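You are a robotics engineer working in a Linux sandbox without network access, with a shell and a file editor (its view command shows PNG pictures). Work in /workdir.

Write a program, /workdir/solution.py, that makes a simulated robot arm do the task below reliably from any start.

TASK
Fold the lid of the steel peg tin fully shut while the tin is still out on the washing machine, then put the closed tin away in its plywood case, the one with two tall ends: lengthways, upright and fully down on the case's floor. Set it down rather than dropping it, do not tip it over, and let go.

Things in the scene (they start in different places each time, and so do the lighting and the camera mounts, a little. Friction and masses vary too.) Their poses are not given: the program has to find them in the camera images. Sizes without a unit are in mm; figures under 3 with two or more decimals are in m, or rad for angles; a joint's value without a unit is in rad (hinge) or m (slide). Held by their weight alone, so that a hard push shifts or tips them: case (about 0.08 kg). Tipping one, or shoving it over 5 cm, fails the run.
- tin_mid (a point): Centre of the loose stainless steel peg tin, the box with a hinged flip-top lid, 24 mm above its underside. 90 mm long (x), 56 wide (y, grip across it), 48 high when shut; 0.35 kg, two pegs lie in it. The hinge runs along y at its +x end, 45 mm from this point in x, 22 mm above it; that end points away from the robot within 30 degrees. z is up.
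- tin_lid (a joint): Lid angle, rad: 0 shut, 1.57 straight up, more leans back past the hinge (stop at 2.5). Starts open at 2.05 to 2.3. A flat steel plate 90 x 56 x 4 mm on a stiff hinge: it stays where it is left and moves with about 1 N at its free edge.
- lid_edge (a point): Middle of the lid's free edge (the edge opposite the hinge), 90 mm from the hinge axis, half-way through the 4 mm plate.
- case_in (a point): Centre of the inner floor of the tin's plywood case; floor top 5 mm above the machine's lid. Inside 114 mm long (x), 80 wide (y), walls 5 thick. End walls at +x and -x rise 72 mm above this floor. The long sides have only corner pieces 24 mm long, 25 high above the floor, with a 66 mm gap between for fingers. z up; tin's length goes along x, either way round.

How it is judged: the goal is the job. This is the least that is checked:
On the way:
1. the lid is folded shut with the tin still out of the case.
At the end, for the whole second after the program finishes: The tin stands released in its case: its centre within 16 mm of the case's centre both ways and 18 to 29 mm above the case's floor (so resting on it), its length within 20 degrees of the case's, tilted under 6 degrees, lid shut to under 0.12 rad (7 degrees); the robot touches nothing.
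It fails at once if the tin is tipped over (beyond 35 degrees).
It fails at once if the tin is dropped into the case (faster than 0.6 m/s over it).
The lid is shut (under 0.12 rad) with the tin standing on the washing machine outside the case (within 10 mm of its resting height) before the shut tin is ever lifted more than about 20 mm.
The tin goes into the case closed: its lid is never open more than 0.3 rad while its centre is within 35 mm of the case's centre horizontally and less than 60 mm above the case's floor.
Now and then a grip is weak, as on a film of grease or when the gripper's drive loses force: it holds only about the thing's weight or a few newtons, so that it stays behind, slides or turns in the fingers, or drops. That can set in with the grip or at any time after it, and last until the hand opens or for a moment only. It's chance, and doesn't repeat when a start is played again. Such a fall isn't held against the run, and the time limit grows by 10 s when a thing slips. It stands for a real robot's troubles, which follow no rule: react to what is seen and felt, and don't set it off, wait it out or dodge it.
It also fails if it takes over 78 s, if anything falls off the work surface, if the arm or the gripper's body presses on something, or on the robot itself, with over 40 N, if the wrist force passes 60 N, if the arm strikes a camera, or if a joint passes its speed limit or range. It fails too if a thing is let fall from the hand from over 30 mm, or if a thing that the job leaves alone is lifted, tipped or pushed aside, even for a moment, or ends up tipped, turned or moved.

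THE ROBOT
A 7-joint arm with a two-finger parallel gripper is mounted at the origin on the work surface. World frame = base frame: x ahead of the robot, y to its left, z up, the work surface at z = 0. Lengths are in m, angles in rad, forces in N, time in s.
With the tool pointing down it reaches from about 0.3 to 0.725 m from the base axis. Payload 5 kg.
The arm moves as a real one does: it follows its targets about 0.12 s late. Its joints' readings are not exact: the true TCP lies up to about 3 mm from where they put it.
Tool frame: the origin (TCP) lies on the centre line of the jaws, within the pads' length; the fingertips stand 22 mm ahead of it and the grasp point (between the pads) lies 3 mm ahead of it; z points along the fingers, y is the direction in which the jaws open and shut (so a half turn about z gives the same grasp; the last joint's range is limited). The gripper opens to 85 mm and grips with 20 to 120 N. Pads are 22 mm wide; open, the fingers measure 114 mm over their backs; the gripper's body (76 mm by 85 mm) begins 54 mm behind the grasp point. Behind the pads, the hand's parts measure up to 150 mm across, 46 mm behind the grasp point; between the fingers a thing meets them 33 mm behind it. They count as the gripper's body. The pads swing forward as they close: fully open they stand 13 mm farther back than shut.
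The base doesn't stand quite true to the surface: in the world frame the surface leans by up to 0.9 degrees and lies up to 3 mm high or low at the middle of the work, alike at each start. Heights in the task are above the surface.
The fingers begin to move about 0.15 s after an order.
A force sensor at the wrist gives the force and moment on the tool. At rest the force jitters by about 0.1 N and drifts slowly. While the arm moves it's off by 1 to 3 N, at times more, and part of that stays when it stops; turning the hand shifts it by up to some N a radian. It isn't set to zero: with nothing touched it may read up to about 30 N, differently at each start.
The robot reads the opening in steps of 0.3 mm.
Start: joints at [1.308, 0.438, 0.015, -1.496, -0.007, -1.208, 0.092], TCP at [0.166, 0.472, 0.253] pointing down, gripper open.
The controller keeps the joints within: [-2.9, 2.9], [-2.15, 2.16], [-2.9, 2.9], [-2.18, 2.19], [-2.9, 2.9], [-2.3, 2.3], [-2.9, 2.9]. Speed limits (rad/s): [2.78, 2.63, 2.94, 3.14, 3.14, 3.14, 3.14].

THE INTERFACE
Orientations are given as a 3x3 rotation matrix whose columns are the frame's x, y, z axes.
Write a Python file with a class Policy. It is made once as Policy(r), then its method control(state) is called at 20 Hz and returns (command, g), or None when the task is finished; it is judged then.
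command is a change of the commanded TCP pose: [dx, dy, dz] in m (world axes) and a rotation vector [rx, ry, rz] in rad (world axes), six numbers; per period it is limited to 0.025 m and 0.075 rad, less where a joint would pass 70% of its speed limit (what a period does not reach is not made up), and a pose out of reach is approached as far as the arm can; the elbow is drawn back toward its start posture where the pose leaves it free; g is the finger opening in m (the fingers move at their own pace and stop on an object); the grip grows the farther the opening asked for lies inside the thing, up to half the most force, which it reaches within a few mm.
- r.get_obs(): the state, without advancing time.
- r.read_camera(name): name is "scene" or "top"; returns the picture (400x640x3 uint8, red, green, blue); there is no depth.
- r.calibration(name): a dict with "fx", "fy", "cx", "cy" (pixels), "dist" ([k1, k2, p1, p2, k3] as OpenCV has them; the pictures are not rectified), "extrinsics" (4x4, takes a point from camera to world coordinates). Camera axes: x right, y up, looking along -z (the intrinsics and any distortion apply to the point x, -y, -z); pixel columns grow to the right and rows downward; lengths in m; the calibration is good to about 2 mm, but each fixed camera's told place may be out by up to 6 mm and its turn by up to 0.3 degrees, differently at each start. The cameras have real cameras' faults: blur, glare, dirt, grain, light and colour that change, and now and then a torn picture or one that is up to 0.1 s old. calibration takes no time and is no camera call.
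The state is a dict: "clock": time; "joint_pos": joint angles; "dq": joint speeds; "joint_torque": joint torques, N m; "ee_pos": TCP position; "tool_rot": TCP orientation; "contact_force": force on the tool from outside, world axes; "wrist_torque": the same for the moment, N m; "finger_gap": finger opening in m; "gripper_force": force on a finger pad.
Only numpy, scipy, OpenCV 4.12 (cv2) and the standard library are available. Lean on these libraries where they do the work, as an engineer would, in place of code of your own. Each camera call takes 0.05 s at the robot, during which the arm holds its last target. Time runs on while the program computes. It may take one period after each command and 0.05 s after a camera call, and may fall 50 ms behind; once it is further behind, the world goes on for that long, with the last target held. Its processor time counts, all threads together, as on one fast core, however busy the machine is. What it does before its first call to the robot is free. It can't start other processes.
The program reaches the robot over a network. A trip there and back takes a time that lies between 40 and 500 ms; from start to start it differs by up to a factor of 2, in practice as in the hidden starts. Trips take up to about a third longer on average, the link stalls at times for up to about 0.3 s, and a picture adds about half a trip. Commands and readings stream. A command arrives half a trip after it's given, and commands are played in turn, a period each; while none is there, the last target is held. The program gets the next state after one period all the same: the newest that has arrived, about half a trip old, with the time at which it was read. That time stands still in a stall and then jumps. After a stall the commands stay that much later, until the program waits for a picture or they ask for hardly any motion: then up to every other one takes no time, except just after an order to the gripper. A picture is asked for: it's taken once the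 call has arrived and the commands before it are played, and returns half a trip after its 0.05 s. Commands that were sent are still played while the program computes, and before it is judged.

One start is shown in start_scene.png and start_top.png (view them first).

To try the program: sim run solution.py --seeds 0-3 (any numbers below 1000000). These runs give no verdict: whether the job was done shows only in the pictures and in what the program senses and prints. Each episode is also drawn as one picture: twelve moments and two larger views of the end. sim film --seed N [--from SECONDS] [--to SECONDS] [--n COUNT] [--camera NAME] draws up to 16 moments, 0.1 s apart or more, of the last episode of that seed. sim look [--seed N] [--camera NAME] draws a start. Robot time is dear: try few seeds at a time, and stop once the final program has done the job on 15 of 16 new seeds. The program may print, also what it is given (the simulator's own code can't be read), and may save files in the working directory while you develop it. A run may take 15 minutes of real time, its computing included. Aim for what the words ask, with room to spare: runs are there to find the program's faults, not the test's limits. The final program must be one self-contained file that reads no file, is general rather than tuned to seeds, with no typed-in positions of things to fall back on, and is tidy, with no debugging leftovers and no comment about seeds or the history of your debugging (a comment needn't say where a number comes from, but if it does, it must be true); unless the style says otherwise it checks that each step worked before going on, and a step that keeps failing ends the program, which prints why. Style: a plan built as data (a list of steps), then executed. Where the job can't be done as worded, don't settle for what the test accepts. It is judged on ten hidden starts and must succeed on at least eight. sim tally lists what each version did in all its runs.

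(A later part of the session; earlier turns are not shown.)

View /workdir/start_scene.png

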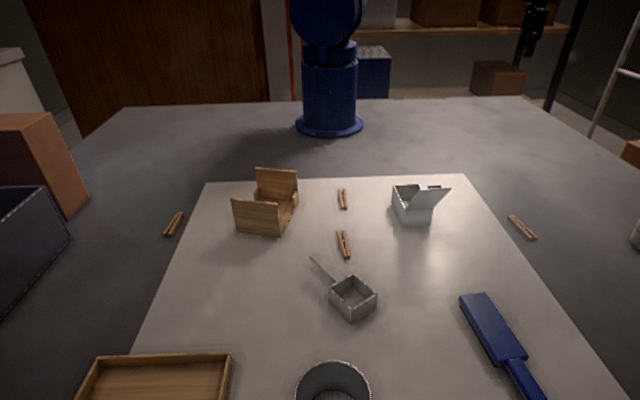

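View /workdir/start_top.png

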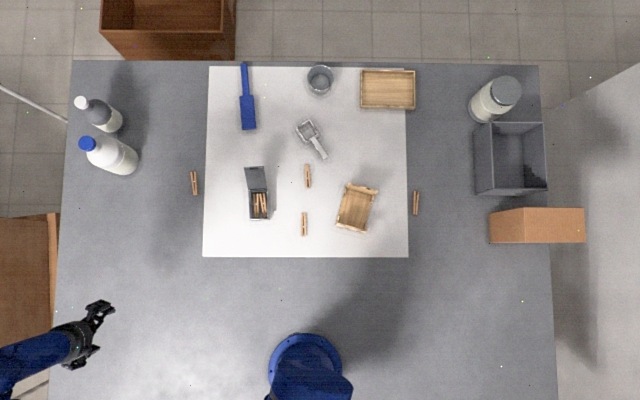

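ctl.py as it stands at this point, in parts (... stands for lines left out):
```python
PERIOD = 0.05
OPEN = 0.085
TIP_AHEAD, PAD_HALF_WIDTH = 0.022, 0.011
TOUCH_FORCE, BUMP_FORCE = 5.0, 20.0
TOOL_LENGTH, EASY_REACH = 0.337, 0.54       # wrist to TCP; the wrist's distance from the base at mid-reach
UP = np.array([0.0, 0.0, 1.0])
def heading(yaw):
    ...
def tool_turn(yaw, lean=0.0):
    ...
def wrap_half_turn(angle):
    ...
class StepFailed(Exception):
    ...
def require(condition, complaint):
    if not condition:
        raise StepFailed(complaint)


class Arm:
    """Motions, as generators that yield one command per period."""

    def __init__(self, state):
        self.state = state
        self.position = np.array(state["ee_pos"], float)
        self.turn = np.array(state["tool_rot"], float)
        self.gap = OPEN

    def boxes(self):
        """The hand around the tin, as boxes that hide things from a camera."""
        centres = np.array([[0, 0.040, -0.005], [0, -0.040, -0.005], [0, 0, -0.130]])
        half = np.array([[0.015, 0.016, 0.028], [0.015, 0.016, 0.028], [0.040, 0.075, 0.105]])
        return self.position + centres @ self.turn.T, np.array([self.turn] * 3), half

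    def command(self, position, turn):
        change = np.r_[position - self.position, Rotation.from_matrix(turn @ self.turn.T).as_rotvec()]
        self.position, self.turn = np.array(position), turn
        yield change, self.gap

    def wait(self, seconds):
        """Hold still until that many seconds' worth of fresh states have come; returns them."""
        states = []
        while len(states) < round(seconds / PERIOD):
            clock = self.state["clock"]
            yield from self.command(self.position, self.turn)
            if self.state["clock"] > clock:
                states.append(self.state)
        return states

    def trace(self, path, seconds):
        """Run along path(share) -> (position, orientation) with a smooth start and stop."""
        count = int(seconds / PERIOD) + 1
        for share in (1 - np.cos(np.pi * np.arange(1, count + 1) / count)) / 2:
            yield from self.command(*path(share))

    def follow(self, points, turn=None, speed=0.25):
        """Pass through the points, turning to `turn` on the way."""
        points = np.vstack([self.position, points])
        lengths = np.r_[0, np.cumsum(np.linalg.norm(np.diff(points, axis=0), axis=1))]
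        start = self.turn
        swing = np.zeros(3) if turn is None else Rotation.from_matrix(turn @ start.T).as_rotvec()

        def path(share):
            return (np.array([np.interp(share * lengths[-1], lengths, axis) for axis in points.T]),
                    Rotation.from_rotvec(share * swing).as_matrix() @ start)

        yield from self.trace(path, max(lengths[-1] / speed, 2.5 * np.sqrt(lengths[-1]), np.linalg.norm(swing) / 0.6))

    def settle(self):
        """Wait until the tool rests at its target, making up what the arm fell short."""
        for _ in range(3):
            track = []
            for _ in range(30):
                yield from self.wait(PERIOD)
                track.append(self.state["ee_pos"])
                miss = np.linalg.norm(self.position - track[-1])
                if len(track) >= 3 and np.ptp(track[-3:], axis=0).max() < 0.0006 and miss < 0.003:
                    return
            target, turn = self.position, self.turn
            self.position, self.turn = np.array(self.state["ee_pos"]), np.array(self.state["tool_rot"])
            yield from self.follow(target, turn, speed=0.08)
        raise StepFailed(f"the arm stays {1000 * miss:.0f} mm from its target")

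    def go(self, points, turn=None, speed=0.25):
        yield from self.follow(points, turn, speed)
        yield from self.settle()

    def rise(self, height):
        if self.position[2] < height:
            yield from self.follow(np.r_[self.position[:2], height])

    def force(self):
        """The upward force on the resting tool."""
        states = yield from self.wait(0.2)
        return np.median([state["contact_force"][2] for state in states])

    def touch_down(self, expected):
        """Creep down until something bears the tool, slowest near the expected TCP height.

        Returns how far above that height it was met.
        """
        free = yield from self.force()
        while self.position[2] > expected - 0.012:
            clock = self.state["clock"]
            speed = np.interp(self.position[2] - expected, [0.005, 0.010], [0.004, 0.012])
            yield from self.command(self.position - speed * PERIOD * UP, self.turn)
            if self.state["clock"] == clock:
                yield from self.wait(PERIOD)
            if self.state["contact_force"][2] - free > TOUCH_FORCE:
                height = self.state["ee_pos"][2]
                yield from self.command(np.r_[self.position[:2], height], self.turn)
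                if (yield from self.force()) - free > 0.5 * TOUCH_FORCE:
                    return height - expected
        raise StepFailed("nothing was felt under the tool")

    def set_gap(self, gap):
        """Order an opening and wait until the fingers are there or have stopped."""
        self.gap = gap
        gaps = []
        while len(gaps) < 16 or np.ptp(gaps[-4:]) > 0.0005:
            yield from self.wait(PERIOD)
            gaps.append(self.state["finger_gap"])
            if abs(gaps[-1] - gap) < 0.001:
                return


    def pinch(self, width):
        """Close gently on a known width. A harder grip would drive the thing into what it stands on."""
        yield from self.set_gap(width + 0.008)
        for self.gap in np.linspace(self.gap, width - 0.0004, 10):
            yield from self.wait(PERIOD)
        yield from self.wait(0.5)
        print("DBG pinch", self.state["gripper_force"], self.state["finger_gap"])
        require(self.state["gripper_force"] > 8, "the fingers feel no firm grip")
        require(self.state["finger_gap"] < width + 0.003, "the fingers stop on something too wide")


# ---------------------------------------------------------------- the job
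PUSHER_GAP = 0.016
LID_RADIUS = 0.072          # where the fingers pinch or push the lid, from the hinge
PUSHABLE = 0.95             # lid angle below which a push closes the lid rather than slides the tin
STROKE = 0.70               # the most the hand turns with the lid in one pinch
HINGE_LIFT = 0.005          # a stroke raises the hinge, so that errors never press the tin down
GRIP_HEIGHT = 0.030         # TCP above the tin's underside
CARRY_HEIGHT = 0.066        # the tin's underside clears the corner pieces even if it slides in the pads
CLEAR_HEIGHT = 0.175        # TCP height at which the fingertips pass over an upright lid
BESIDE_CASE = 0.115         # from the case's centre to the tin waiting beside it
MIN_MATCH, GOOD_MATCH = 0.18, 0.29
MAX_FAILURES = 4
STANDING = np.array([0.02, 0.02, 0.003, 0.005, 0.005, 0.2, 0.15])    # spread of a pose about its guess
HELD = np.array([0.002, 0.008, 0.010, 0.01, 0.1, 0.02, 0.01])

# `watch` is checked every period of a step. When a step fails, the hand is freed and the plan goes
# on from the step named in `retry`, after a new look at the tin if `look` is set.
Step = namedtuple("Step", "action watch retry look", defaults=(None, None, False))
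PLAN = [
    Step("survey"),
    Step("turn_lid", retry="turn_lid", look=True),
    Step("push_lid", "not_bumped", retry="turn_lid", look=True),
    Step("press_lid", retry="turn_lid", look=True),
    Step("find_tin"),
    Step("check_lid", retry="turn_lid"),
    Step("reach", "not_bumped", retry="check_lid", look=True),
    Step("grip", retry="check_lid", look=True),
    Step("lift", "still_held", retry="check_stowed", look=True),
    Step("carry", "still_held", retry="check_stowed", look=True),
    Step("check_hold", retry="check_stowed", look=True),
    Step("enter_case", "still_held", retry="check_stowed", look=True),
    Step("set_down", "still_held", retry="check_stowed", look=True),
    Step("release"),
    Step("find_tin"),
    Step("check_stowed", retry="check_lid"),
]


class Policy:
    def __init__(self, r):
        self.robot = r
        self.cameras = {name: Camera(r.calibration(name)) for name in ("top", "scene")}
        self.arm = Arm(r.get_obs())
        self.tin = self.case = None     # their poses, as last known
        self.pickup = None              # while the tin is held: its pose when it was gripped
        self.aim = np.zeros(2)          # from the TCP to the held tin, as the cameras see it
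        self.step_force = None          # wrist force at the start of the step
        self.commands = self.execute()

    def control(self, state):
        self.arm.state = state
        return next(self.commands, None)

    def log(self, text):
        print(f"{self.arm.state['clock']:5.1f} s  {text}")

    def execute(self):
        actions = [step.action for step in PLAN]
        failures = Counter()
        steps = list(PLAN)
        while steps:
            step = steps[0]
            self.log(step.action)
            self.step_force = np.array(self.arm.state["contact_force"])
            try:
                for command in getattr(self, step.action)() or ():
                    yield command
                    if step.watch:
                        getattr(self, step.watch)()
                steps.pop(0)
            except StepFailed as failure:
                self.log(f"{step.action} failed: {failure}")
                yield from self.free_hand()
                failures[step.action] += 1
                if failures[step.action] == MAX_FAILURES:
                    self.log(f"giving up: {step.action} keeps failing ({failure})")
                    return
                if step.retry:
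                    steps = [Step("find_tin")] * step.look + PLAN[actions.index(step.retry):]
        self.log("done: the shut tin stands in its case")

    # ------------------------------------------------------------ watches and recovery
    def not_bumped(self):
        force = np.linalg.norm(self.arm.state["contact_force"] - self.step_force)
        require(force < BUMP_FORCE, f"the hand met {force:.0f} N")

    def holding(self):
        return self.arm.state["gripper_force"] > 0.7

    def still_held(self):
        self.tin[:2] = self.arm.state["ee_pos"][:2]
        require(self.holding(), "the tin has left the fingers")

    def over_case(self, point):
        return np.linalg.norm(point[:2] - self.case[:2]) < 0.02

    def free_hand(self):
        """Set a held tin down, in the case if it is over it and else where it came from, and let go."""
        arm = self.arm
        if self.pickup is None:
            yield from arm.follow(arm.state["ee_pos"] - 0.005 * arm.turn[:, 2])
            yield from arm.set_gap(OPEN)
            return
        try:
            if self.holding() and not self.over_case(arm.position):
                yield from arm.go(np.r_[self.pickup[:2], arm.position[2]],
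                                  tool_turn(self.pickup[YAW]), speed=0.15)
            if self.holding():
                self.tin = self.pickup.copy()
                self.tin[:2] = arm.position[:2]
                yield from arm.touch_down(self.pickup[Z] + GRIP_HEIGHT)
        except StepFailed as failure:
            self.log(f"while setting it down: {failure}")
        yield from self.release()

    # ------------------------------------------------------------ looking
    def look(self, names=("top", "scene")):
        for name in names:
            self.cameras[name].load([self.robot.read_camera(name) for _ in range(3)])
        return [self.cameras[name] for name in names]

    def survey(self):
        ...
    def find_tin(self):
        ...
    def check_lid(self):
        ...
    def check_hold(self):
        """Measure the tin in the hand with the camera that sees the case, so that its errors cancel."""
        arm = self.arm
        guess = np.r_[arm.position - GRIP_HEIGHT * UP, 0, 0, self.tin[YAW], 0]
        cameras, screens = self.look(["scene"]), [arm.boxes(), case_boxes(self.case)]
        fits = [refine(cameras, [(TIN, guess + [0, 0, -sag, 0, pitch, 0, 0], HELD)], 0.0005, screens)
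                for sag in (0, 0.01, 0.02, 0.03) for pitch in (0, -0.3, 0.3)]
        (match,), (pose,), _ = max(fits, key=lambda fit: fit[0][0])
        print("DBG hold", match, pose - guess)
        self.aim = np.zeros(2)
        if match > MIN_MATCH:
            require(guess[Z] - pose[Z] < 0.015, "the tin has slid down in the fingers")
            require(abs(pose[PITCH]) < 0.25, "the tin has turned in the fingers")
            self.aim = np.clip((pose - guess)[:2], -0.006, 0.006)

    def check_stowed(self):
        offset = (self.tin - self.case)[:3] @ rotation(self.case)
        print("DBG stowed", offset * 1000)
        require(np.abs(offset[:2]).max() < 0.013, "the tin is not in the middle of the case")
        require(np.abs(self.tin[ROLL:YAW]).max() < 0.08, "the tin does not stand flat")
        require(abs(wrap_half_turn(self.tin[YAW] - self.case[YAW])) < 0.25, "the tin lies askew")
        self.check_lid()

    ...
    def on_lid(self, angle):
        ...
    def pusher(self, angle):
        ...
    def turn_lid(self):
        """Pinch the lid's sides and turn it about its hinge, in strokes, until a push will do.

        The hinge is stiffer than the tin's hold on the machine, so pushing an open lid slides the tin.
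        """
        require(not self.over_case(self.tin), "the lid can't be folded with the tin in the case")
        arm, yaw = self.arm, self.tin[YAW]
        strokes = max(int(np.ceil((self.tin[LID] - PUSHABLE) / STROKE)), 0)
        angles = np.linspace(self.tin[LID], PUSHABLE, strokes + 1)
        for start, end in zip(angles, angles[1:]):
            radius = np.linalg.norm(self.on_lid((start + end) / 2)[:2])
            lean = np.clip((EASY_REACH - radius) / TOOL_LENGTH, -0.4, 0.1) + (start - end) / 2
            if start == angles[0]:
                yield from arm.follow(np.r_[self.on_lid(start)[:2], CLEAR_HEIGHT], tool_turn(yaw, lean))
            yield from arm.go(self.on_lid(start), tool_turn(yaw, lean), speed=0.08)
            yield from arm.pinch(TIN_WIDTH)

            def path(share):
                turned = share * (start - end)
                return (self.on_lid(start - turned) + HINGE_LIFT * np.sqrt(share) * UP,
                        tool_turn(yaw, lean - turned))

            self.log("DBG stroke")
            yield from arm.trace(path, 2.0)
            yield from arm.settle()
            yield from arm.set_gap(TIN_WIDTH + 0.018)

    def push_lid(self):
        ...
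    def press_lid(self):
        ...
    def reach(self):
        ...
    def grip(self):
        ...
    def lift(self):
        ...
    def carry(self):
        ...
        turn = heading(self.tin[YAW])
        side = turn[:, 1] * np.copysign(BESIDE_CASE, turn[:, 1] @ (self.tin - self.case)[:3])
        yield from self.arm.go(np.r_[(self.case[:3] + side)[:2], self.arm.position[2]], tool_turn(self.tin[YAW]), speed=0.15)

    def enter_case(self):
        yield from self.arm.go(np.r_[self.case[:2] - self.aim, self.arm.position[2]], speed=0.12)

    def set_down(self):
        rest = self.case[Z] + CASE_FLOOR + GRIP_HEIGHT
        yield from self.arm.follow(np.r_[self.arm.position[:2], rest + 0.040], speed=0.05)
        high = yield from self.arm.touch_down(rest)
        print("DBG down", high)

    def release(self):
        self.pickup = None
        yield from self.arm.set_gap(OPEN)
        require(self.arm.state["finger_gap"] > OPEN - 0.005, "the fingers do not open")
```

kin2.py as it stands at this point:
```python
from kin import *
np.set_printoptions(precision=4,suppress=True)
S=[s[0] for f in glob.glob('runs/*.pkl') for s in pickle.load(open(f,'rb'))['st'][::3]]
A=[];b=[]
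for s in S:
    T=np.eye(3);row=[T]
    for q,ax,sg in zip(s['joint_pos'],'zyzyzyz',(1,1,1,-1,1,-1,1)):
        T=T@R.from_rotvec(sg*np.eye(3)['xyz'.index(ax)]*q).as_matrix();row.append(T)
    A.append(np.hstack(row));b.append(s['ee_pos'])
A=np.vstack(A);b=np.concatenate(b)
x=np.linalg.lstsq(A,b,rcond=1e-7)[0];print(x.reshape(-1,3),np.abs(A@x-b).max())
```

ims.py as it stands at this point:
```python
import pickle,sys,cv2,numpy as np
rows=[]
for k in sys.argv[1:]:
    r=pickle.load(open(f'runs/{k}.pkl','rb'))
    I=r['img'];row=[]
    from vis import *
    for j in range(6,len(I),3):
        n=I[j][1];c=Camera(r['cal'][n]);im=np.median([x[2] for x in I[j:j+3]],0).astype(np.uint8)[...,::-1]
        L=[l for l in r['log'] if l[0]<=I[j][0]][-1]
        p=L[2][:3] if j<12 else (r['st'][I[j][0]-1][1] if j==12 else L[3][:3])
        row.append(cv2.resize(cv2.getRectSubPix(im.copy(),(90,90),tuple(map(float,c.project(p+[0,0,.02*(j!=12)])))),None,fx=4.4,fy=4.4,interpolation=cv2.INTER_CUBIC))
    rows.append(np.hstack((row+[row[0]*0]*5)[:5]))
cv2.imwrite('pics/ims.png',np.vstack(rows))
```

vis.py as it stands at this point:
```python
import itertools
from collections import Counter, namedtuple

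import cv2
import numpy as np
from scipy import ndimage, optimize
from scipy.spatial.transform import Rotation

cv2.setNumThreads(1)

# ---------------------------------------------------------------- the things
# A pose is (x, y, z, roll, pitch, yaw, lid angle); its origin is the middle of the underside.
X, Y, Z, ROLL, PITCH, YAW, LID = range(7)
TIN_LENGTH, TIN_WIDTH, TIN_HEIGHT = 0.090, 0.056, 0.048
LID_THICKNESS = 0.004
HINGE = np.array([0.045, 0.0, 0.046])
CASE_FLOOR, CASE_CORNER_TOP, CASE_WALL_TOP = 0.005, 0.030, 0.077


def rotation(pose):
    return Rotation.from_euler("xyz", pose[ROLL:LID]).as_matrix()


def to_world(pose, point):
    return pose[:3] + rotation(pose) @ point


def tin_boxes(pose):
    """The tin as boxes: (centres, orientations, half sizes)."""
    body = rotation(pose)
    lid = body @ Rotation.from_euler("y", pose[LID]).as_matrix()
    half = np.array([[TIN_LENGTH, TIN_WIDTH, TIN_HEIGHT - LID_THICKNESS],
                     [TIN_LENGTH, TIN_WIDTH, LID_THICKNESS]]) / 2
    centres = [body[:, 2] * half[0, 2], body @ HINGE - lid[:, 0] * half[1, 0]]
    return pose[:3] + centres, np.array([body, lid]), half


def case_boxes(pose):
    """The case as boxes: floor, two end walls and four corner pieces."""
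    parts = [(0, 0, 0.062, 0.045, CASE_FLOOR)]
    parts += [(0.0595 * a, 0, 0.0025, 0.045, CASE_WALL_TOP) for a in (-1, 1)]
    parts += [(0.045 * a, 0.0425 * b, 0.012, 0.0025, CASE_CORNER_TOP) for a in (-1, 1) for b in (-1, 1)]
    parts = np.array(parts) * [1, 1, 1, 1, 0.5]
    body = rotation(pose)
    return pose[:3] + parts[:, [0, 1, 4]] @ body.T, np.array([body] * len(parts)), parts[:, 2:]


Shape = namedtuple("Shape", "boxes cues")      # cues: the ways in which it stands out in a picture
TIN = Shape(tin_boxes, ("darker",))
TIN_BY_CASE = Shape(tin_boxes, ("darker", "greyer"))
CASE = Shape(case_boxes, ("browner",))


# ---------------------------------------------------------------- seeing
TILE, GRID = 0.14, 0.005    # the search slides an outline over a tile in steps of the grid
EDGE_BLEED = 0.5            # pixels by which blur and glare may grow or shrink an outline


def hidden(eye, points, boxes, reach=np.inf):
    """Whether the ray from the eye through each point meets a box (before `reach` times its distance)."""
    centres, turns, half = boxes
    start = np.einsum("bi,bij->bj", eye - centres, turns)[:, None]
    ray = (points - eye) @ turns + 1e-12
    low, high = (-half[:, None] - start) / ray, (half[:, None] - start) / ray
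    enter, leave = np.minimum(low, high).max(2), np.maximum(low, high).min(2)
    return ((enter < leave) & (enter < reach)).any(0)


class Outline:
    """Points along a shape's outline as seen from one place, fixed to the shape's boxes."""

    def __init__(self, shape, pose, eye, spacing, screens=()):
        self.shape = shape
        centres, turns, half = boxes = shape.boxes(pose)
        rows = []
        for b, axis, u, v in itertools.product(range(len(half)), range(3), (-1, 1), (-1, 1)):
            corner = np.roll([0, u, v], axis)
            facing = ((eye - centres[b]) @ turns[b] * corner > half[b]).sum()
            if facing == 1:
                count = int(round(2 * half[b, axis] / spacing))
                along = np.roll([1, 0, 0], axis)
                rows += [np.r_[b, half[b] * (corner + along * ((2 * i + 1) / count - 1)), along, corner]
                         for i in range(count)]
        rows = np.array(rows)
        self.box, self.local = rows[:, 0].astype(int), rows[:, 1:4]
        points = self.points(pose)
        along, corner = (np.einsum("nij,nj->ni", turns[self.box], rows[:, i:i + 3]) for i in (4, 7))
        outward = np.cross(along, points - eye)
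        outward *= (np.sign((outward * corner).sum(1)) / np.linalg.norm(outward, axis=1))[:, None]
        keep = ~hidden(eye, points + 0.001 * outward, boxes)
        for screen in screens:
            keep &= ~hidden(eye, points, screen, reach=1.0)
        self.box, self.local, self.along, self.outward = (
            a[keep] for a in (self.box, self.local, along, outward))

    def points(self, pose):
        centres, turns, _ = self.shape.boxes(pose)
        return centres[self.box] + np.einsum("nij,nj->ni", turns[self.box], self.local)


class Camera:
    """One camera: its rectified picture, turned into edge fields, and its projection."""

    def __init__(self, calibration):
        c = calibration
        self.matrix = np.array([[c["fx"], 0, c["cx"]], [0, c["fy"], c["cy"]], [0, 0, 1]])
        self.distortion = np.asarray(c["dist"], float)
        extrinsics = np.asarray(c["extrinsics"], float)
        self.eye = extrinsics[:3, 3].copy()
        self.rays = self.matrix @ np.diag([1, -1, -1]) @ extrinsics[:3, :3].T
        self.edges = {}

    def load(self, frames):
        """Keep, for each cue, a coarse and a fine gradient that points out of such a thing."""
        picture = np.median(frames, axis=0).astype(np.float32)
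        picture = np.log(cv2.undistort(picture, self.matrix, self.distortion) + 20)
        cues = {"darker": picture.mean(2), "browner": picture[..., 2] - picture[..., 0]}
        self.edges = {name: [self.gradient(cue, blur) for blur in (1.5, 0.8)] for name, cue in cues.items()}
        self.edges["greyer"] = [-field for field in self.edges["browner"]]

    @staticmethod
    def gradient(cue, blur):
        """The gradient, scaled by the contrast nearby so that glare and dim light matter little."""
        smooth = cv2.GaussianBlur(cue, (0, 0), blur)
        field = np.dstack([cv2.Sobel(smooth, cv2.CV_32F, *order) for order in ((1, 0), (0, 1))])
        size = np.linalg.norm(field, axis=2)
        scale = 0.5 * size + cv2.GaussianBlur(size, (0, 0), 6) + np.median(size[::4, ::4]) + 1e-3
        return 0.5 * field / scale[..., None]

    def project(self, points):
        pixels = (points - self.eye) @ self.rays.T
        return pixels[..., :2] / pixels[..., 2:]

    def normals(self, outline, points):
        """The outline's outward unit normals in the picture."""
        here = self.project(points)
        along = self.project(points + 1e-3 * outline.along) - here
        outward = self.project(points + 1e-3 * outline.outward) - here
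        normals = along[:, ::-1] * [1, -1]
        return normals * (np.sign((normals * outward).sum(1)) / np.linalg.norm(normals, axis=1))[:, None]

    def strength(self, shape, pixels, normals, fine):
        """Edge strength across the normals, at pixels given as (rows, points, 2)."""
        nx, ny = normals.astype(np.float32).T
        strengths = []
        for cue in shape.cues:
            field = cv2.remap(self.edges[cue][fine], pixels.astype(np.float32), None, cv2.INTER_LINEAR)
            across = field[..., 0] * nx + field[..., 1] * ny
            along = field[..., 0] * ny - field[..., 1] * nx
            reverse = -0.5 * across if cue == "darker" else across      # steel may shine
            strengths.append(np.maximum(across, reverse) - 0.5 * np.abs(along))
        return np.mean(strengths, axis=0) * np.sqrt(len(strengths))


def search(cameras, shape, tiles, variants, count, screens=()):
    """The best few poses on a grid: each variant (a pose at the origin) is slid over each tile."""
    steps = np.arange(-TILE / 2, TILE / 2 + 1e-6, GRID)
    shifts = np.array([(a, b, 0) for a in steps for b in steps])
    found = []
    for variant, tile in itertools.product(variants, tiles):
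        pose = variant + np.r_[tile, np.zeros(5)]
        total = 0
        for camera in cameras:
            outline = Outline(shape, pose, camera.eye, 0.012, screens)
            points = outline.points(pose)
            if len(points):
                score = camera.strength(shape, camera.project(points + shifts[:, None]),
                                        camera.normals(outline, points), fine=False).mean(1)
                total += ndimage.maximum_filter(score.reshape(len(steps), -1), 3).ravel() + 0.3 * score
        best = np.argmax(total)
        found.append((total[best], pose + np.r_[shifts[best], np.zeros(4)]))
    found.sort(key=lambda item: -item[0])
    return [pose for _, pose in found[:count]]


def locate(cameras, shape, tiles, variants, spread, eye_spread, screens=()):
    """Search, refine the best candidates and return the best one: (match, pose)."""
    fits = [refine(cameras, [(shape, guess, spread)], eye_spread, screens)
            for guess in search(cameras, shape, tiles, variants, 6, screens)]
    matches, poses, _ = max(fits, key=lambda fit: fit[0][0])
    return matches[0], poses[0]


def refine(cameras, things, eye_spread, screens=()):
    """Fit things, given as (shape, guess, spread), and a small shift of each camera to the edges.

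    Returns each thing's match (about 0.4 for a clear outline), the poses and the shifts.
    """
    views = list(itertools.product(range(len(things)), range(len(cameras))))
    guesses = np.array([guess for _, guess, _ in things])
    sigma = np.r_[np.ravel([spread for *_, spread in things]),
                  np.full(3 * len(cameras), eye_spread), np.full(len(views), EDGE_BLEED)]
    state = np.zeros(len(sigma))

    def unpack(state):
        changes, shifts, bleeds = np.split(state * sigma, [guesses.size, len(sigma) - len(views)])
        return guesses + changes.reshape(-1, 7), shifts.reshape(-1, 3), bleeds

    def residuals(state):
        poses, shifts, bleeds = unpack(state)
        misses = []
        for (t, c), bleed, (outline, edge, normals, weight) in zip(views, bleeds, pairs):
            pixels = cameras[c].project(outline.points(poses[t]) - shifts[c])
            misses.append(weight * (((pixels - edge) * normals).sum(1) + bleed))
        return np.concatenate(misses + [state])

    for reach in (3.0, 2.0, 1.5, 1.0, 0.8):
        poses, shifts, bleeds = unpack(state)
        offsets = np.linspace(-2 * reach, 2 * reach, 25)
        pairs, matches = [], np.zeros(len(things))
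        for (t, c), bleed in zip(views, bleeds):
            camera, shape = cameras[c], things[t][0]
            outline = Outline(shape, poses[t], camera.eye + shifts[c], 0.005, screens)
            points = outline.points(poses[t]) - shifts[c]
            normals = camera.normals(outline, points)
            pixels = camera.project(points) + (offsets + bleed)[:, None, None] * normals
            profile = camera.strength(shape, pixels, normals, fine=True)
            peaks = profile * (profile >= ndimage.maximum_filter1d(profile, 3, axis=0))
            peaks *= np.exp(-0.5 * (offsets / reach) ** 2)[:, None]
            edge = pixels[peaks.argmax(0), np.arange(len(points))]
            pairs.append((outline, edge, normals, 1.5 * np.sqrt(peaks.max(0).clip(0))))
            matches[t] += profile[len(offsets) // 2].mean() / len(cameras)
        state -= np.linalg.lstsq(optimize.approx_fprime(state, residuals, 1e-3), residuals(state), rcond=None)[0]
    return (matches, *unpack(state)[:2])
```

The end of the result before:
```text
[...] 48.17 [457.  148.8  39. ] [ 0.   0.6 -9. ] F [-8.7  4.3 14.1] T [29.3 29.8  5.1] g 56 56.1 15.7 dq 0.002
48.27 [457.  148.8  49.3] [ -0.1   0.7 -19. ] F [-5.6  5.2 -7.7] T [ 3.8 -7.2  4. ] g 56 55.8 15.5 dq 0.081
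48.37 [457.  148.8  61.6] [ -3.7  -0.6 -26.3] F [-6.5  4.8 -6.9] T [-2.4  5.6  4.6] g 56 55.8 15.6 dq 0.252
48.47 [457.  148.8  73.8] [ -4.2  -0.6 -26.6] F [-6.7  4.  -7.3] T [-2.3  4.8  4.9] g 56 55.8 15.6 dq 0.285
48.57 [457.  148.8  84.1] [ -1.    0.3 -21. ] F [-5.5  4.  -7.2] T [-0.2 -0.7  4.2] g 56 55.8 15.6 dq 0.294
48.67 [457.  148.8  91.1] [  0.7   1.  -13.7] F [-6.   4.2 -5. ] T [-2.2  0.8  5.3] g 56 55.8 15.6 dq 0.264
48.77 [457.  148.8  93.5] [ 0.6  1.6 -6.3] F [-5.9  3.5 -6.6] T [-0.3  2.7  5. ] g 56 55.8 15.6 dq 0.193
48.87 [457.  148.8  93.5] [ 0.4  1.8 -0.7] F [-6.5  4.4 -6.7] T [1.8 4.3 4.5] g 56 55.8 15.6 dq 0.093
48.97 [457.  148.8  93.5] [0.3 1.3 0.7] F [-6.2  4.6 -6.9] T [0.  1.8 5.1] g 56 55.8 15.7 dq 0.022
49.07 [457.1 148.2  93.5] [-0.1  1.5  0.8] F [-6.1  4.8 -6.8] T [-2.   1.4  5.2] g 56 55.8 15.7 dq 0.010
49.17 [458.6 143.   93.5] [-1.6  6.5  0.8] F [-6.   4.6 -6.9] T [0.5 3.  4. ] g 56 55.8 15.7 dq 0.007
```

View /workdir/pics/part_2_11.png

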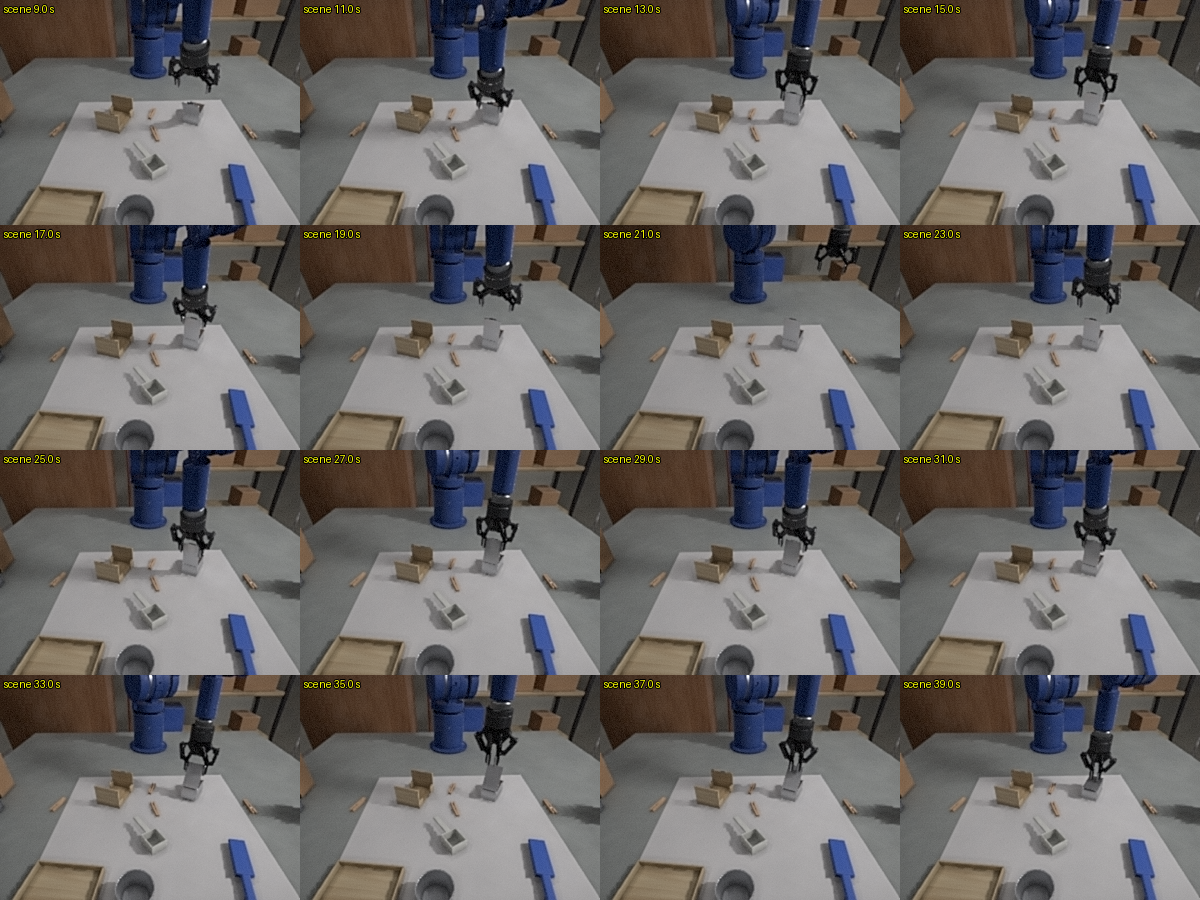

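```bash
cd /workdir; python3 - <<'E'
s=open('ctl.py').read()
s=s.replace("width - 0.0004, 10","width - 0.0006, 10").replace('["gripper_force"] > 8,','["gripper_force"] > 5,')
s=s.replace("PUSHABLE = 0.95 ","PUSHABLE = 1.10 ").replace("STROKE = 0.70               # the most the hand turns with the lid in one pinch","STROKE = 0.62               # the most the lid is turned in one pinch")
s=s.replace("HINGE_LIFT = 0.005          # a stroke raises the hinge, so that errors never press the tin down","HINGE_LIFT = 0.004          # a stroke raises the hinge, so that errors don't press the tin down\nSETBACK = 0.12              # what the lid loses again as the pads give and the tin settles")
s=s.replace("+ (start - end) / 2\n","+ swing / 2\n").replace("            radius = np","            swing = start - end + SETBACK\n            radius = np")
s=s.replace("turned = share * (start - end)","turned = share * swing").replace("HINGE_LIFT * np.sqrt(share)","HINGE_LIFT * min(3 * np.sqrt(share), 1)")
s=s.replace("arm.set_gap(TIN_WIDTH + 0.018)","arm.set_gap(OPEN)").replace("arm.trace(path, 2.0)","arm.trace(path, 2.2)").replace("np.linalg.norm(swing) / 0.6","np.linalg.norm(swing) / 0.5")
open('ctl.py','w').write(s)
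E
cat > extra.py <<'E'
    def push_lid(s):
        t = s.tin.copy(); yield from s.find_tin(); s.tin = t
        yield from super().push_lid()
E
cat vis.py ctl.py dbg.py extra.py > dev.py; sim run dev.py --seeds 8,10,12
```

```text
seed 8: ran (55.74 s, 6.97 s of it while the program computed)
  peaks (forces smoothed over 0.04 s; joint_speed as a share of its limit): {'wrist_N': 20.57, 'joint_speed': 0.41}
  printed:
    key 3872531
      0.0 s  survey
    DBG [0.4247 0.4855] [ 0.4781  0.1978 -0.0007  0.0023 -0.0026  0.2852  2.1708] [ 0.53   -0.181  -0.003   0.0041  0.0008 -0.1377  0.    ]
      0.0 s  turn_lid
    DBG pinch 15.77676147222519 0.05577
     11.4 s  DBG stroke
    DBG pinch 12.754082679748535 0.05577
     17.6 s  DBG stroke
     20.5 s  push_lid
    DBG tin 0.3709925273291723 [ 0.4802  0.1966  0.0007  0.0015 -0.0037  0.2755  0.9283] [ 0.0021 -0.0012  0.0013 -0.0007 -0.0012 -0.0097 -1.2426]
     28.6 s  press_lid
    DBG press 0.002102150960404961
     30.9 s  find_tin
    DBG tin 0.3843919049864539 [ 0.4809  0.1935  0.0023  0.0013  0.0012  0.2808 -0.0202] [ 0.0028 -0.0043  0.0009 -0.001   0.0037 -0.0044 -2.1911]
     33.0 s  check_lid
     33.0 s  reach
     37.4 s  grip
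    DBG pinch 20.556669663637877 0.05577
     38.8 s  lift
     40.0 s  carry
     42.3 s  check_hold
    DBG hold 0.45703882656314154 [-0.0004 -0.003  -0.0011 -0.0018 -0.0145  0.0044  0.0001]
     42.3 s  enter_case
     44.5 s  set_down
    DBG down 0.0018483049570129986
     49.7 s  release
     50.2 s  find_tin
    DBG case 0.4393134216148754 [-0.0003 -0.0002  0.0004 -0.0006  0.0028  0.0006 -0.    ]
    DBG tin 0.4558956824840643 [ 0.5288 -0.1798  0.0022  0.0001 -0.0005 -0.1446  0.0023] [-0.0019 -0.002  -0.0001 -0.0011 -0.0017 -0.0069  0.0225]
     52.5 s  check_stowed
    DBG stowed [-1.1649  1.2349  4.8649]
     52.5 s  done: the shut tin stands in its case
seed 10: ran (61.22 s, 6.31 s of it while the program computed)
  peaks (forces smoothed over 0.04 s; joint_speed as a share of its limit): {'wrist_N': 21.96, 'joint_speed': 0.36}
  printed:
    key 3920315
      0.0 s  survey
    DBG [0.4362 0.4542] [ 0.5277  0.1376  0.0017  0.0034 -0.0012 -0.3573  2.2887] [ 0.5004 -0.1987 -0.0038 -0.0026 -0.0051  0.3431  0.    ]
      0.0 s  turn_lid
    DBG pinch 15.066227316856384 0.05577
     12.2 s  DBG stroke
    DBG pinch 13.875765883130953 0.05577
     19.1 s  DBG stroke
     22.3 s  push_lid
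    DBG tin 0.4381095127885244 [ 0.5297  0.1317  0.002   0.0004 -0.0009 -0.3331  0.9278] [ 0.002  -0.006   0.0003 -0.003   0.0003  0.0242 -1.3609]
     31.1 s  press_lid
    DBG press -0.00046736883876632995
     34.3 s  find_tin
    DBG tin 0.4720109257102988 [ 0.53    0.132  -0.0036  0.0007  0.0005 -0.3354  0.071 ] [ 0.0023 -0.0056 -0.0048 -0.0027  0.0017  0.0219 -2.2177]
     36.6 s  check_lid
     36.6 s  reach
     41.4 s  grip
    DBG pinch 23.01803807801513 0.05577
     42.9 s  lift
     44.0 s  carry
     46.0 s  check_hold
    DBG hold 0.5065636900918824 [-0.0002  0.0016 -0.0001 -0.0012 -0.181  -0.0096  0.    ]
     46.0 s  enter_case
     48.1 s  set_down
    DBG down -0.0036496235892510206
     54.8 s  release
     55.2 s  find_tin
    DBG case 0.4212573399184685 [-0.0002 -0.0003  0.0008  0.0022  0.002  -0.0094  0.    ]
    DBG tin 0.44236060129692745 [ 0.4979 -0.1998  0.0028 -0.0002  0.0003  0.3182  0.0012] [-0.0029  0.0003  0.0064 -0.0009 -0.0002 -0.0249 -0.0698]
     57.6 s  check_stowed
    DBG stowed [-2.4983 -0.0627  5.784 ]
     57.6 s  done: the shut tin stands in its case
seed 12: ran (55.58 s, 6.62 s of it while the program computed)
  peaks (forces smoothed over 0.04 s; joint_speed as a share of its limit): {'wrist_N': 18.93, 'joint_speed': 0.41}
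  printed:
    key 3749025
      0.0 s  survey
    DBG [0.43   0.4357] [ 0.4908 -0.1896 -0.0026  0.0008 -0.0002 -0.3484  2.2036] [ 0.4679  0.1982 -0.001  -0.0006 -0.005  -0.3786 -0.    ]
      0.0 s  turn_lid
    DBG pinch 16.518889667931944 0.05577
     12.1 s  DBG stroke
    DBG pinch 12.367561140563339 0.055484000000000006
     18.1 s  DBG stroke
     21.0 s  push_lid
    DBG tin 0.411805661374946 [ 0.4924 -0.1898 -0.0024  0.001  -0.0004 -0.3368  1.0808] [ 0.0015 -0.0002  0.0001  0.0001 -0.0002  0.0116 -1.1228]
     28.9 s  press_lid
    DBG press -0.00015541195469426228
     31.8 s  find_tin
    DBG tin 0.4098895298833286 [ 0.4901 -0.1876 -0.0023  0.0011 -0.0006 -0.3434 -0.0121] [-0.0008  0.0019  0.0004  0.0002 -0.0004  0.005  -2.2157]
     34.0 s  check_lid
     34.0 s  reach
     38.3 s  grip
    DBG pinch 21.107493359595537 0.05577
     39.7 s  lift
     40.8 s  carry
     43.0 s  check_hold
    DBG hold 0.3141704424051568 [ 0.0003  0.0001  0.0029  0.0027  0.0152 -0.0024  0.0001]
     43.0 s  enter_case
     44.9 s  set_down
    DBG down 0.0035485478011793928
     49.7 s  release
     50.2 s  find_tin
    DBG case 0.4129265493637765 [ 0.0002  0.0015  0.0002  0.0058  0.0012 -0.0141  0.    ]
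    DBG tin 0.39280484400329085 [ 0.469   0.1998  0.0054  0.0014  0.     -0.3995  0.0053] [ 0.0012  0.0014  0.0078  0.0003  0.0006 -0.0209  0.0175]
     52.5 s  check_stowed
    DBG stowed [0.8133 0.423  6.2344]
     52.5 s  done: the shut tin stands in its case
seed 8 drawn, picture: /workdir/pics/film_21_8.png
seed 10 drawn, picture: /workdir/pics/film_21_10.png
seed 12 drawn, picture: /workdir/pics/film_21_12.png
3 run
```

```bash
cd /workdir; cat > hold.py <<'E'
import pickle,sys,cv2,numpy as np,glob,types
exec(open('vis.py').read()+open('ctl.py').read())
np.set_printoptions(precision=3,suppress=True,linewidth=200)
T=[]
for f in (sorted(glob.glob('runs/*.pkl')) if len(sys.argv)<2 else [f'runs/{k}.pkl' for k in sys.argv[1:]]):
    r=pickle.load(open(f,'rb'))
    for n,t,tin,case,eyes in r['log']:
        if t not in('check_hold','see how it hangs'): continue
        fr=[im for k,c,im in r['img'] if k==n and c=='scene']
        cam=Camera(r['cal']['scene']);cam.eye=eyes['scene'];cam.load(fr)
        st,pos,_=r['st'][n-1];arm=Arm(st);arm.position=pos
        guess=np.r_[pos-GRIP_HEIGHT*UP,0,0,tin[YAW],0];sc=[arm.boxes(),case_boxes(case)]
        fits=[refine([cam],[(TIN,guess+[0,0,-sag,0,p,0,0],HELD)],.0005,sc) for sag in(0,.01,.02,.03) for p in(0,-.3,.3)]
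        print(f,[(round(float(m[0]),2),round(1e3*float(p[0][2]-guess[2])),round(float(p[0][4]),2)) for m,p,_ in fits])
        (m,),(pose,),_=max(fits,key=lambda x:x[0][0])
        im=cv2.undistort(np.median(fr,0).astype(np.uint8),cam.matrix,cam.distortion)[...,::-1].copy();h=40;s=5
        c=cam.project(pos).astype(int);cr=cv2.resize(cv2.getRectSubPix(im,(2*h+1,2*h+1),tuple(map(float,c))),None,fx=s,fy=s,interpolation=cv2.INTER_CUBIC)
        for P,col in((guess,(0,255,0)),(pose,(0,0,255))):
            for p in (cam.project(Outline(TIN,P,cam.eye,.005,sc).points(P))-c+h+.5)*s-.5: cv2.circle(cr,tuple(np.round(p).astype(int)),1,col,-1)
        T.append(cr)
T+=[T[0]*0]*(-len(T)%4)
cv2.imwrite('pics/hold.png',np.vstack([np.hstack(T[i:i+4]) for i in range(0,len(T),4)]))
E
python3 hold.py
```

View /workdir/pics/hold.png

```text
runs/3621853.pkl [(0.29, 4, -0.02), (0.26, -5, -0.23), (0.22, 16, 0.35), (0.23, -1, -0.1), (0.29, -19, -0.49), (0.06, -8, 0.23), (0.09, -20, -0.03), (0.29, -19, -0.48), (0.04, -22, 0.32), (0.06, -31, 0.02), (0.11, -24, -0.43), (0.05, -26, 0.28)]
runs/3728962.pkl [(0.39, 3, -0.02), (0.38, -3, -0.16), (0.25, -5, 0.22), (0.28, -14, 0.01), (0.39, -4, -0.18), (0.25, -7, 0.2), (0.28, -15, -0.0), (0.25, -15, -0.18), (0.14, -16, 0.33), (0.18, -24, 0.06), (0.28, -22, -0.16), (0.11, -27, 0.33)]
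runs/3749025.pkl [(0.32, 3, 0.01), (0.3, -8, -0.21), (0.25, 10, 0.26), (0.3, -3, -0.03), (0.27, -11, -0.23), (0.07, -17, 0.33), (0.3, -4, -0.06), (0.29, -13, -0.25), (0.06, -23, 0.32), (0.07, -33, 0.05), (0.29, -15, -0.27), (0.05, -32, 0.32)]
runs/3872531.pkl [(0.46, 0, 0.01), (0.44, -8, -0.18), (0.4, 8, 0.22), (0.46, -1, -0.01), (0.44, -10, -0.21), (0.21, -5, 0.22), (0.23, -17, -0.01), (0.43, -12, -0.23), (0.16, -23, 0.38), (0.22, -21, -0.04), (0.43, -13, -0.26), (0.16, -29, 0.36)]
runs/3920315.pkl [(0.5, 9, 0.02), (0.49, -1, -0.19), (0.19, 3, 0.26), (0.3, 5, -0.02), (0.5, -2, -0.21), (0.15, -4, 0.29), (0.17, -14, 0.07), (0.5, -3, -0.23), (0.14, -24, 0.39), (0.11, -32, 0.13), (0.08, -29, -0.25), (0.12, -26, 0.36)]
```

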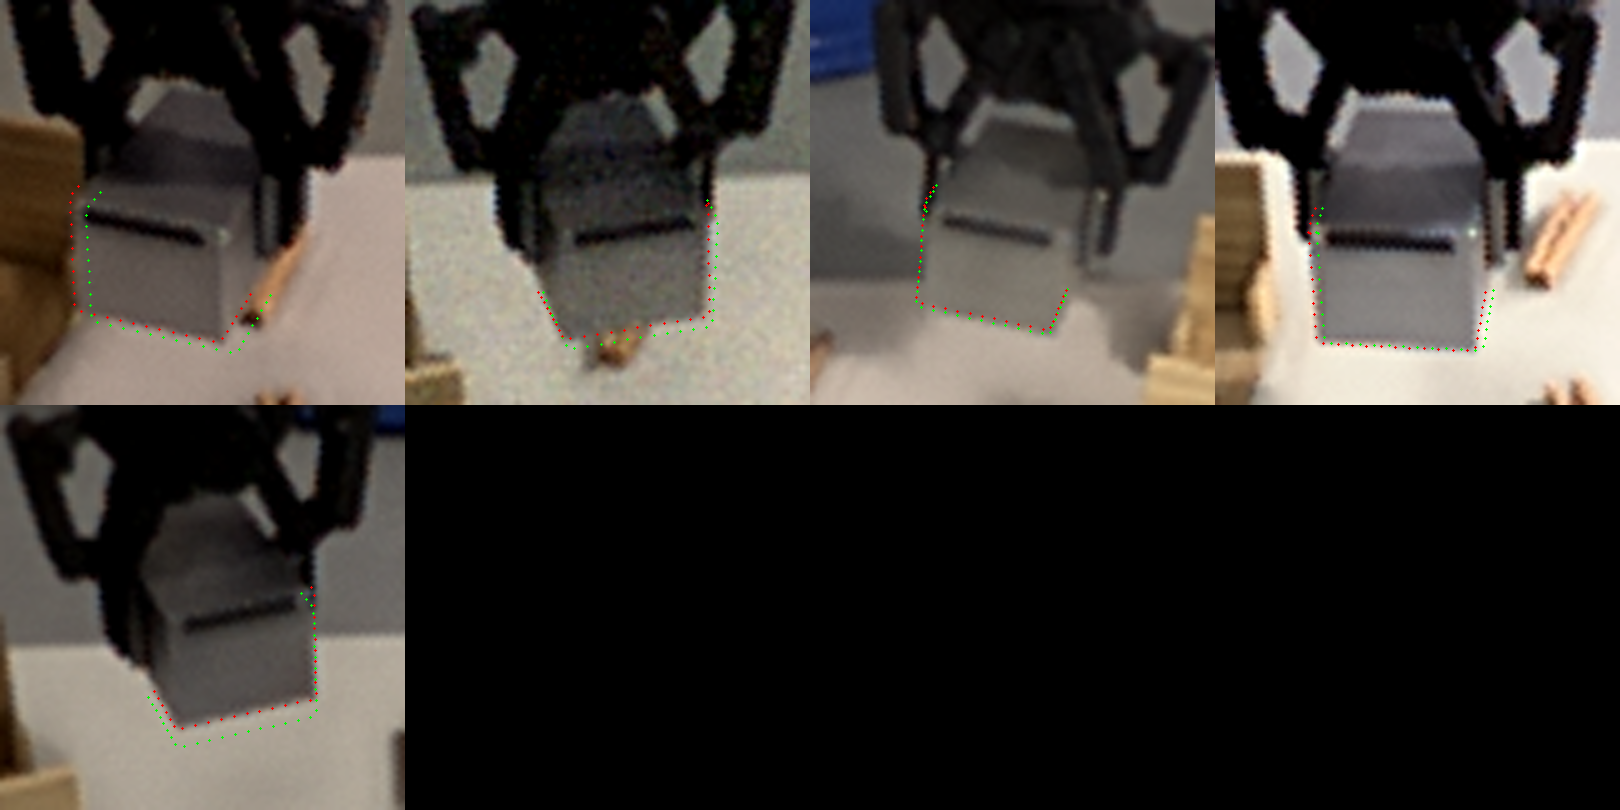

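```bash
cd /workdir; python3 - <<'E'
s=open('ctl.py').read()
def rep(a,b,new):
    global s
    i=s.index(a);j=s.index(b,i) if b else len(s)
    s=s[:i]+new+s[j:]
rep("    def free_hand","    # ------------------------------------------------------------ looking",'''    def free_hand(self):
        """Set a held tin down, in the case if it is over it and else where it came from, and let go."""
        arm = self.arm
        if self.pickup is not None and self.holding():
            try:
                ground = self.case[Z] + CASE_FLOOR
                if not self.over_case(arm.position):
                    ground, self.tin[YAW] = self.pickup[[Z, YAW]]
                    yield from self.watched(arm.go(np.r_[self.pickup[:2], arm.position[2]],
                                                   tool_turn(self.tin[YAW]), speed=0.15), self.still_held)
                yield from self.watched(self.lower(ground), self.still_held)
            except StepFailed as failure:
                self.log(f"while setting it down: {failure}")
        self.pickup = None
        if arm.gap != PUSHER_GAP:
            yield from arm.set_gap(OPEN)

''')
s=s.replace('''                for command in getattr(self, step.action)() or ():
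                    yield command
                    if step.watch:
                        getattr(self, step.watch)()
''','''                yield from self.watched(getattr(self, step.action)() or (), step.watch and getattr(self, step.watch))
''')
s=s.replace('''    def not_bumped(self):''','''    @staticmethod
    def watched(commands, watch):
        for command in commands:
            yield command
            if watch:
                watch()

    def not_bumped(self):''')
rep("    def set_down","    def release",'''    def lower(self, ground):
        """Lower the held tin until it is borne; by feel from the height at which a slid tin would land."""
        arm, rest = self.arm, ground + GRIP_HEIGHT
        yield from arm.follow(np.r_[arm.position[:2], min(rest + 0.035, arm.position[2])], speed=0.05)
        high = yield from arm.touch_down(rest)
        print("DBG down", high)

    def set_down(self):
        yield from self.lower(self.case[Z] + CASE_FLOOR)

''')
rep("        fits = [refine(cameras, [(TIN, guess + [0, 0, -sag","    def check_stowed",'''        fits = [refine(cameras, [(TIN, guess - [0, 0, sag, 0, 0, 0, 0], HELD)], 0.0005, screens)
                for sag in (-0.02, -0.01, 0, 0.01, 0.02, 0.03)]
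        (match,), (pose,), _ = max(fits, key=lambda fit: fit[0][0])
        print("DBG hold", match, pose - guess)
        self.aim = np.zeros(2)
        if match > MIN_MATCH:
            require(abs(pose[Z] - guess[Z]) < 0.016, "the tin has slid or turned in the fingers")
            self.aim = np.clip((pose - guess)[:2], -0.007, 0.007)

''')
s=s.replace("HELD = np.array([0.002, 0.008, 0.010, 0.01, 0.1, 0.02, 0.01])","HELD = np.array([0.001, 0.008, 0.010, 0.005, 0.005, 0.02, 0.005])")
open('ctl.py','w').write(s)
E
python3 hold.py >/dev/null; cat vis.py ctl.py dbg.py > dev.py; sim run dev.py --seeds 20-25 | grep -E "seed|peaks|key|DBG [^s]|DBG stowed|fail|done|giving|while|Error|Trace"
```

```text
seed 20: ran (52.59 s, 5.4 s of it while the program computed)
  peaks (forces smoothed over 0.04 s; joint_speed as a share of its limit): {'wrist_N': 18.53, 'joint_speed': 0.38}
    key 3876195
    DBG [0.4168 0.5003] [ 0.4929 -0.2065 -0.0025  0.0037 -0.0018 -0.01    2.1323] [ 0.4726  0.1532  0.0006 -0.0005 -0.0005  0.4948  0.    ]
    DBG pinch 15.253717303276062 0.05577
    DBG pinch 15.640191435813904 0.05577
    DBG press -0.0004791167576717603
    DBG tin 0.3830907372936073 [ 0.496  -0.2088 -0.001   0.0003  0.0016 -0.0088 -0.031 ] [ 0.0031 -0.0023  0.0021 -0.0034  0.0033  0.0012 -2.1633]
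    DBG pinch 20.581631138920784 0.05577
    DBG hold 0.36248329902688664 [ 0.0001 -0.0047 -0.0002  0.0002 -0.0001 -0.0034 -0.    ]
    DBG down 0.0029167025100138716
    DBG case 0.43245130615365324 [-0.0009  0.0007 -0.0001  0.0003 -0.003  -0.0067 -0.    ]
    DBG tin 0.3982973169441739 [ 0.4715  0.1548  0.0074 -0.     -0.0013  0.4708 -0.0423] [-0.0007 -0.0032  0.0084 -0.0004 -0.0029 -0.024  -0.0113]
    DBG stowed [0.378  0.8516 6.8749]
     49.5 s  done: the shut tin stands in its case
seed 21: ran (51.86 s, 5.47 s of it while the program computed)
  peaks (forces smoothed over 0.04 s; joint_speed as a share of its limit): {'wrist_N': 21.21, 'joint_speed': 0.4}
    key 3871713
    DBG [0.4477 0.4943] [ 0.513   0.1708  0.0026  0.0029 -0.0003 -0.4144  2.2153] [ 0.5094 -0.1298 -0.0032  0.006   0.0002 -0.3988 -0.    ]
    DBG pinch 15.716749158018501 0.05577
    DBG pinch 12.28140969760716 0.055484000000000006
    DBG press -0.0011428383288073635
    DBG tin 0.4378618946331635 [ 0.5164  0.1651  0.0026  0.0011  0.0004 -0.3732  0.0126] [ 0.0034 -0.0058  0.0011 -0.0018  0.0007  0.0412 -2.2027]
    DBG pinch 22.709570489823818 0.05577
    DBG hold 0.4701072424650192 [-0.      0.0018  0.0021 -0.0002 -0.0002 -0.0029  0.    ]
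    DBG down 0.0025067336187318476
    DBG case 0.44211787092223126 [-0.      0.      0.0002 -0.0019  0.0009  0.0024  0.    ]
    DBG tin 0.4101332194392846 [ 0.5081 -0.1278  0.0062  0.0011 -0.0003 -0.4087 -0.0459] [-0.0014  0.0039  0.0036 -0.     -0.0007 -0.0099 -0.0585]
    DBG stowed [-1.9569  1.3585  9.2027]
     48.9 s  done: the shut tin stands in its case
seed 22: ran (52.63 s, 5.88 s of it while the program computed)
  peaks (forces smoothed over 0.04 s; joint_speed as a share of its limit): {'wrist_N': 21.69, 'joint_speed': 0.38}
    key 3599014
    DBG [0.4271 0.4943] [ 0.4938 -0.1311 -0.0024  0.001  -0.0002  0.145   2.1506] [ 0.477   0.1363  0.0005 -0.0001 -0.0025  0.344  -0.    ]
    DBG pinch 14.828217923641205 0.05577
    DBG pinch 15.280750393867493 0.05577
    DBG press 0.00018996346945210352
    DBG tin 0.40866186819050737 [ 0.4943 -0.131  -0.0038 -0.0009  0.0018  0.1497  0.0185] [ 0.0005  0.0001 -0.0016 -0.002   0.002   0.0048 -2.132 ]
    DBG pinch 21.883328072726727 0.05577
    DBG hold 0.316602824451892 [-0.0002  0.0066 -0.0099  0.0002 -0.0002  0.0013 -0.0001]
    DBG down -0.0008020683143187476
    DBG case 0.4344991712862716 [-0.0004  0.0001 -0.0001  0.0015  0.0018 -0.0076  0.    ]
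    DBG tin 0.40858258288514915 [ 0.4791  0.1312  0.0087  0.0018  0.0014  0.3424 -0.0148] [ 0.0017  0.0013  0.0126  0.0027 -0.0004 -0.0016 -0.0333]
    DBG stowed [ 0.7291 -5.7182  8.4021]
     49.4 s  done: the shut tin stands in its case
seed 23: ran (53.05 s, 5.33 s of it while the program computed)
  peaks (forces smoothed over 0.04 s; joint_speed as a share of its limit): {'wrist_N': 20.26, 'joint_speed': 0.41}
    key 3779571
    DBG [0.4207 0.4808] [ 0.5038  0.1701  0.0017  0.0027  0.0002 -0.3954  2.164 ] [ 0.5088 -0.143  -0.0036  0.0031 -0.0004 -0.2862 -0.    ]
    DBG pinch 15.064464658498764 0.05577
    DBG pinch 14.816108644008636 0.05577
    DBG press -0.0004121642155954647
    DBG tin 0.383479661905442 [ 0.5048  0.1642  0.001   0.0004 -0.0002 -0.3694  0.0246] [ 0.001  -0.0059 -0.0003 -0.0023 -0.0004  0.026  -2.1394]
    DBG pinch 21.04408540064469 0.05577
    DBG hold 0.4471635760799531 [ 0.     -0.0024  0.0048 -0.0001 -0.0001 -0.0006  0.    ]
    DBG down 0.0012735993445041338
    DBG case 0.44124886494357074 [ 0.0007 -0.0006  0.001  -0.0002  0.0052 -0.0037  0.    ]
    DBG tin 0.41377861933177496 [ 0.5046 -0.1408  0.006   0.0007  0.0008 -0.2957 -0.0427] [-0.0044 -0.0005  0.005   0.0003  0.001  -0.0095 -0.0673]
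    DBG stowed [-5.4828  1.3009  8.5238]
     50.0 s  done: the shut tin stands in its case
seed 24: ran (53.53 s, 6.1 s of it while the program computed)
  peaks (forces smoothed over 0.04 s; joint_speed as a share of its limit): {'wrist_N': 22.24, 'joint_speed': 0.4}
    key 3773316
    DBG [0.4023 0.4474] [ 0.5015 -0.1604 -0.0033 -0.0029 -0.0019  0.0105  2.2527] [ 0.4744  0.1559 -0.0001  0.0013  0.0005 -0.4106 -0.    ]
    DBG pinch 19.938610342796892 0.05577
    DBG pinch 12.130855915602297 0.055484000000000006
    DBG press 0.000898404420180951
    DBG tin 0.42591859351530253 [ 0.4969 -0.1584 -0.0009 -0.0016  0.0029  0.0336 -0.0384] [-0.0046  0.002   0.0015  0.0013  0.0048  0.0231 -2.2912]
    DBG pinch 20.342595018446445 0.05577
    DBG hold 0.3818559297493526 [-0.0001  0.003  -0.002  -0.0003 -0.0001  0.0007  0.    ]
    DBG down 0.0032930542954660302
    DBG case 0.41629702562094784 [ 0.0009  0.0001  0.0009  0.0015 -0.      0.0012  0.    ]
    DBG tin 0.4847059031611674 [ 0.4729  0.157   0.0072  0.0021 -0.0001 -0.4227 -0.046 ] [-0.0018  0.0038  0.0081  0.0037 -0.003  -0.0121 -0.0075]
    DBG stowed [-2.625  -0.0026  6.3979]
     50.0 s  done: the shut tin stands in its case
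seed 25: ran (52.35 s, 5.85 s of it while the program computed)
  peaks (forces smoothed over 0.04 s; joint_speed as a share of its limit): {'wrist_N': 21.93, 'joint_speed': 0.36}
    key 3627947
    DBG [0.3979 0.4445] [ 0.4621  0.1173  0.001   0.002  -0.0015 -0.1337  2.0599] [ 0.4571 -0.196  -0.0032 -0.0008 -0.0058  0.2833 -0.    ]
    DBG pinch 15.586768090724945 0.05577
    DBG pinch 15.807015895843506 0.05577
    DBG press -0.0005997222394486801
    DBG tin 0.40876297446647564 [ 0.467   0.114   0.002   0.0014  0.0025 -0.1458 -0.0389] [ 0.005  -0.0032  0.0016 -0.0006  0.004  -0.0121 -2.0989]
    DBG pinch 20.30845700763166 0.05577
    DBG hold 0.3660450476792551 [-0.0001 -0.0011  0.0027 -0.0004 -0.0001 -0.0054  0.    ]
    DBG down 0.0022247331783685903
    DBG case 0.42133911254674455 [ 0.0001 -0.0002  0.0004  0.0021  0.0011 -0.0065  0.    ]
    DBG tin 0.4383148971923689 [ 0.4552 -0.1956  0.003   0.0001  0.0005  0.2576 -0.012 ] [-0.002  -0.0011  0.001  -0.0013 -0.0021 -0.0258  0.0269]
    DBG stowed [-1.7231  1.0774  5.8237]
     48.9 s  done: the shut tin stands in its case
seed 20 drawn, picture: /workdir/pics/film_27_20.png
seed 21 drawn, picture: /workdir/pics/film_27_21.png
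seed 22 drawn, picture: /workdir/pics/film_27_22.png
seed 23 drawn, picture: /workdir/pics/film_27_23.png
seed 24 drawn, picture: /workdir/pics/film_27_24.png
seed 25 drawn, picture: /workdir/pics/film_27_25.png
```

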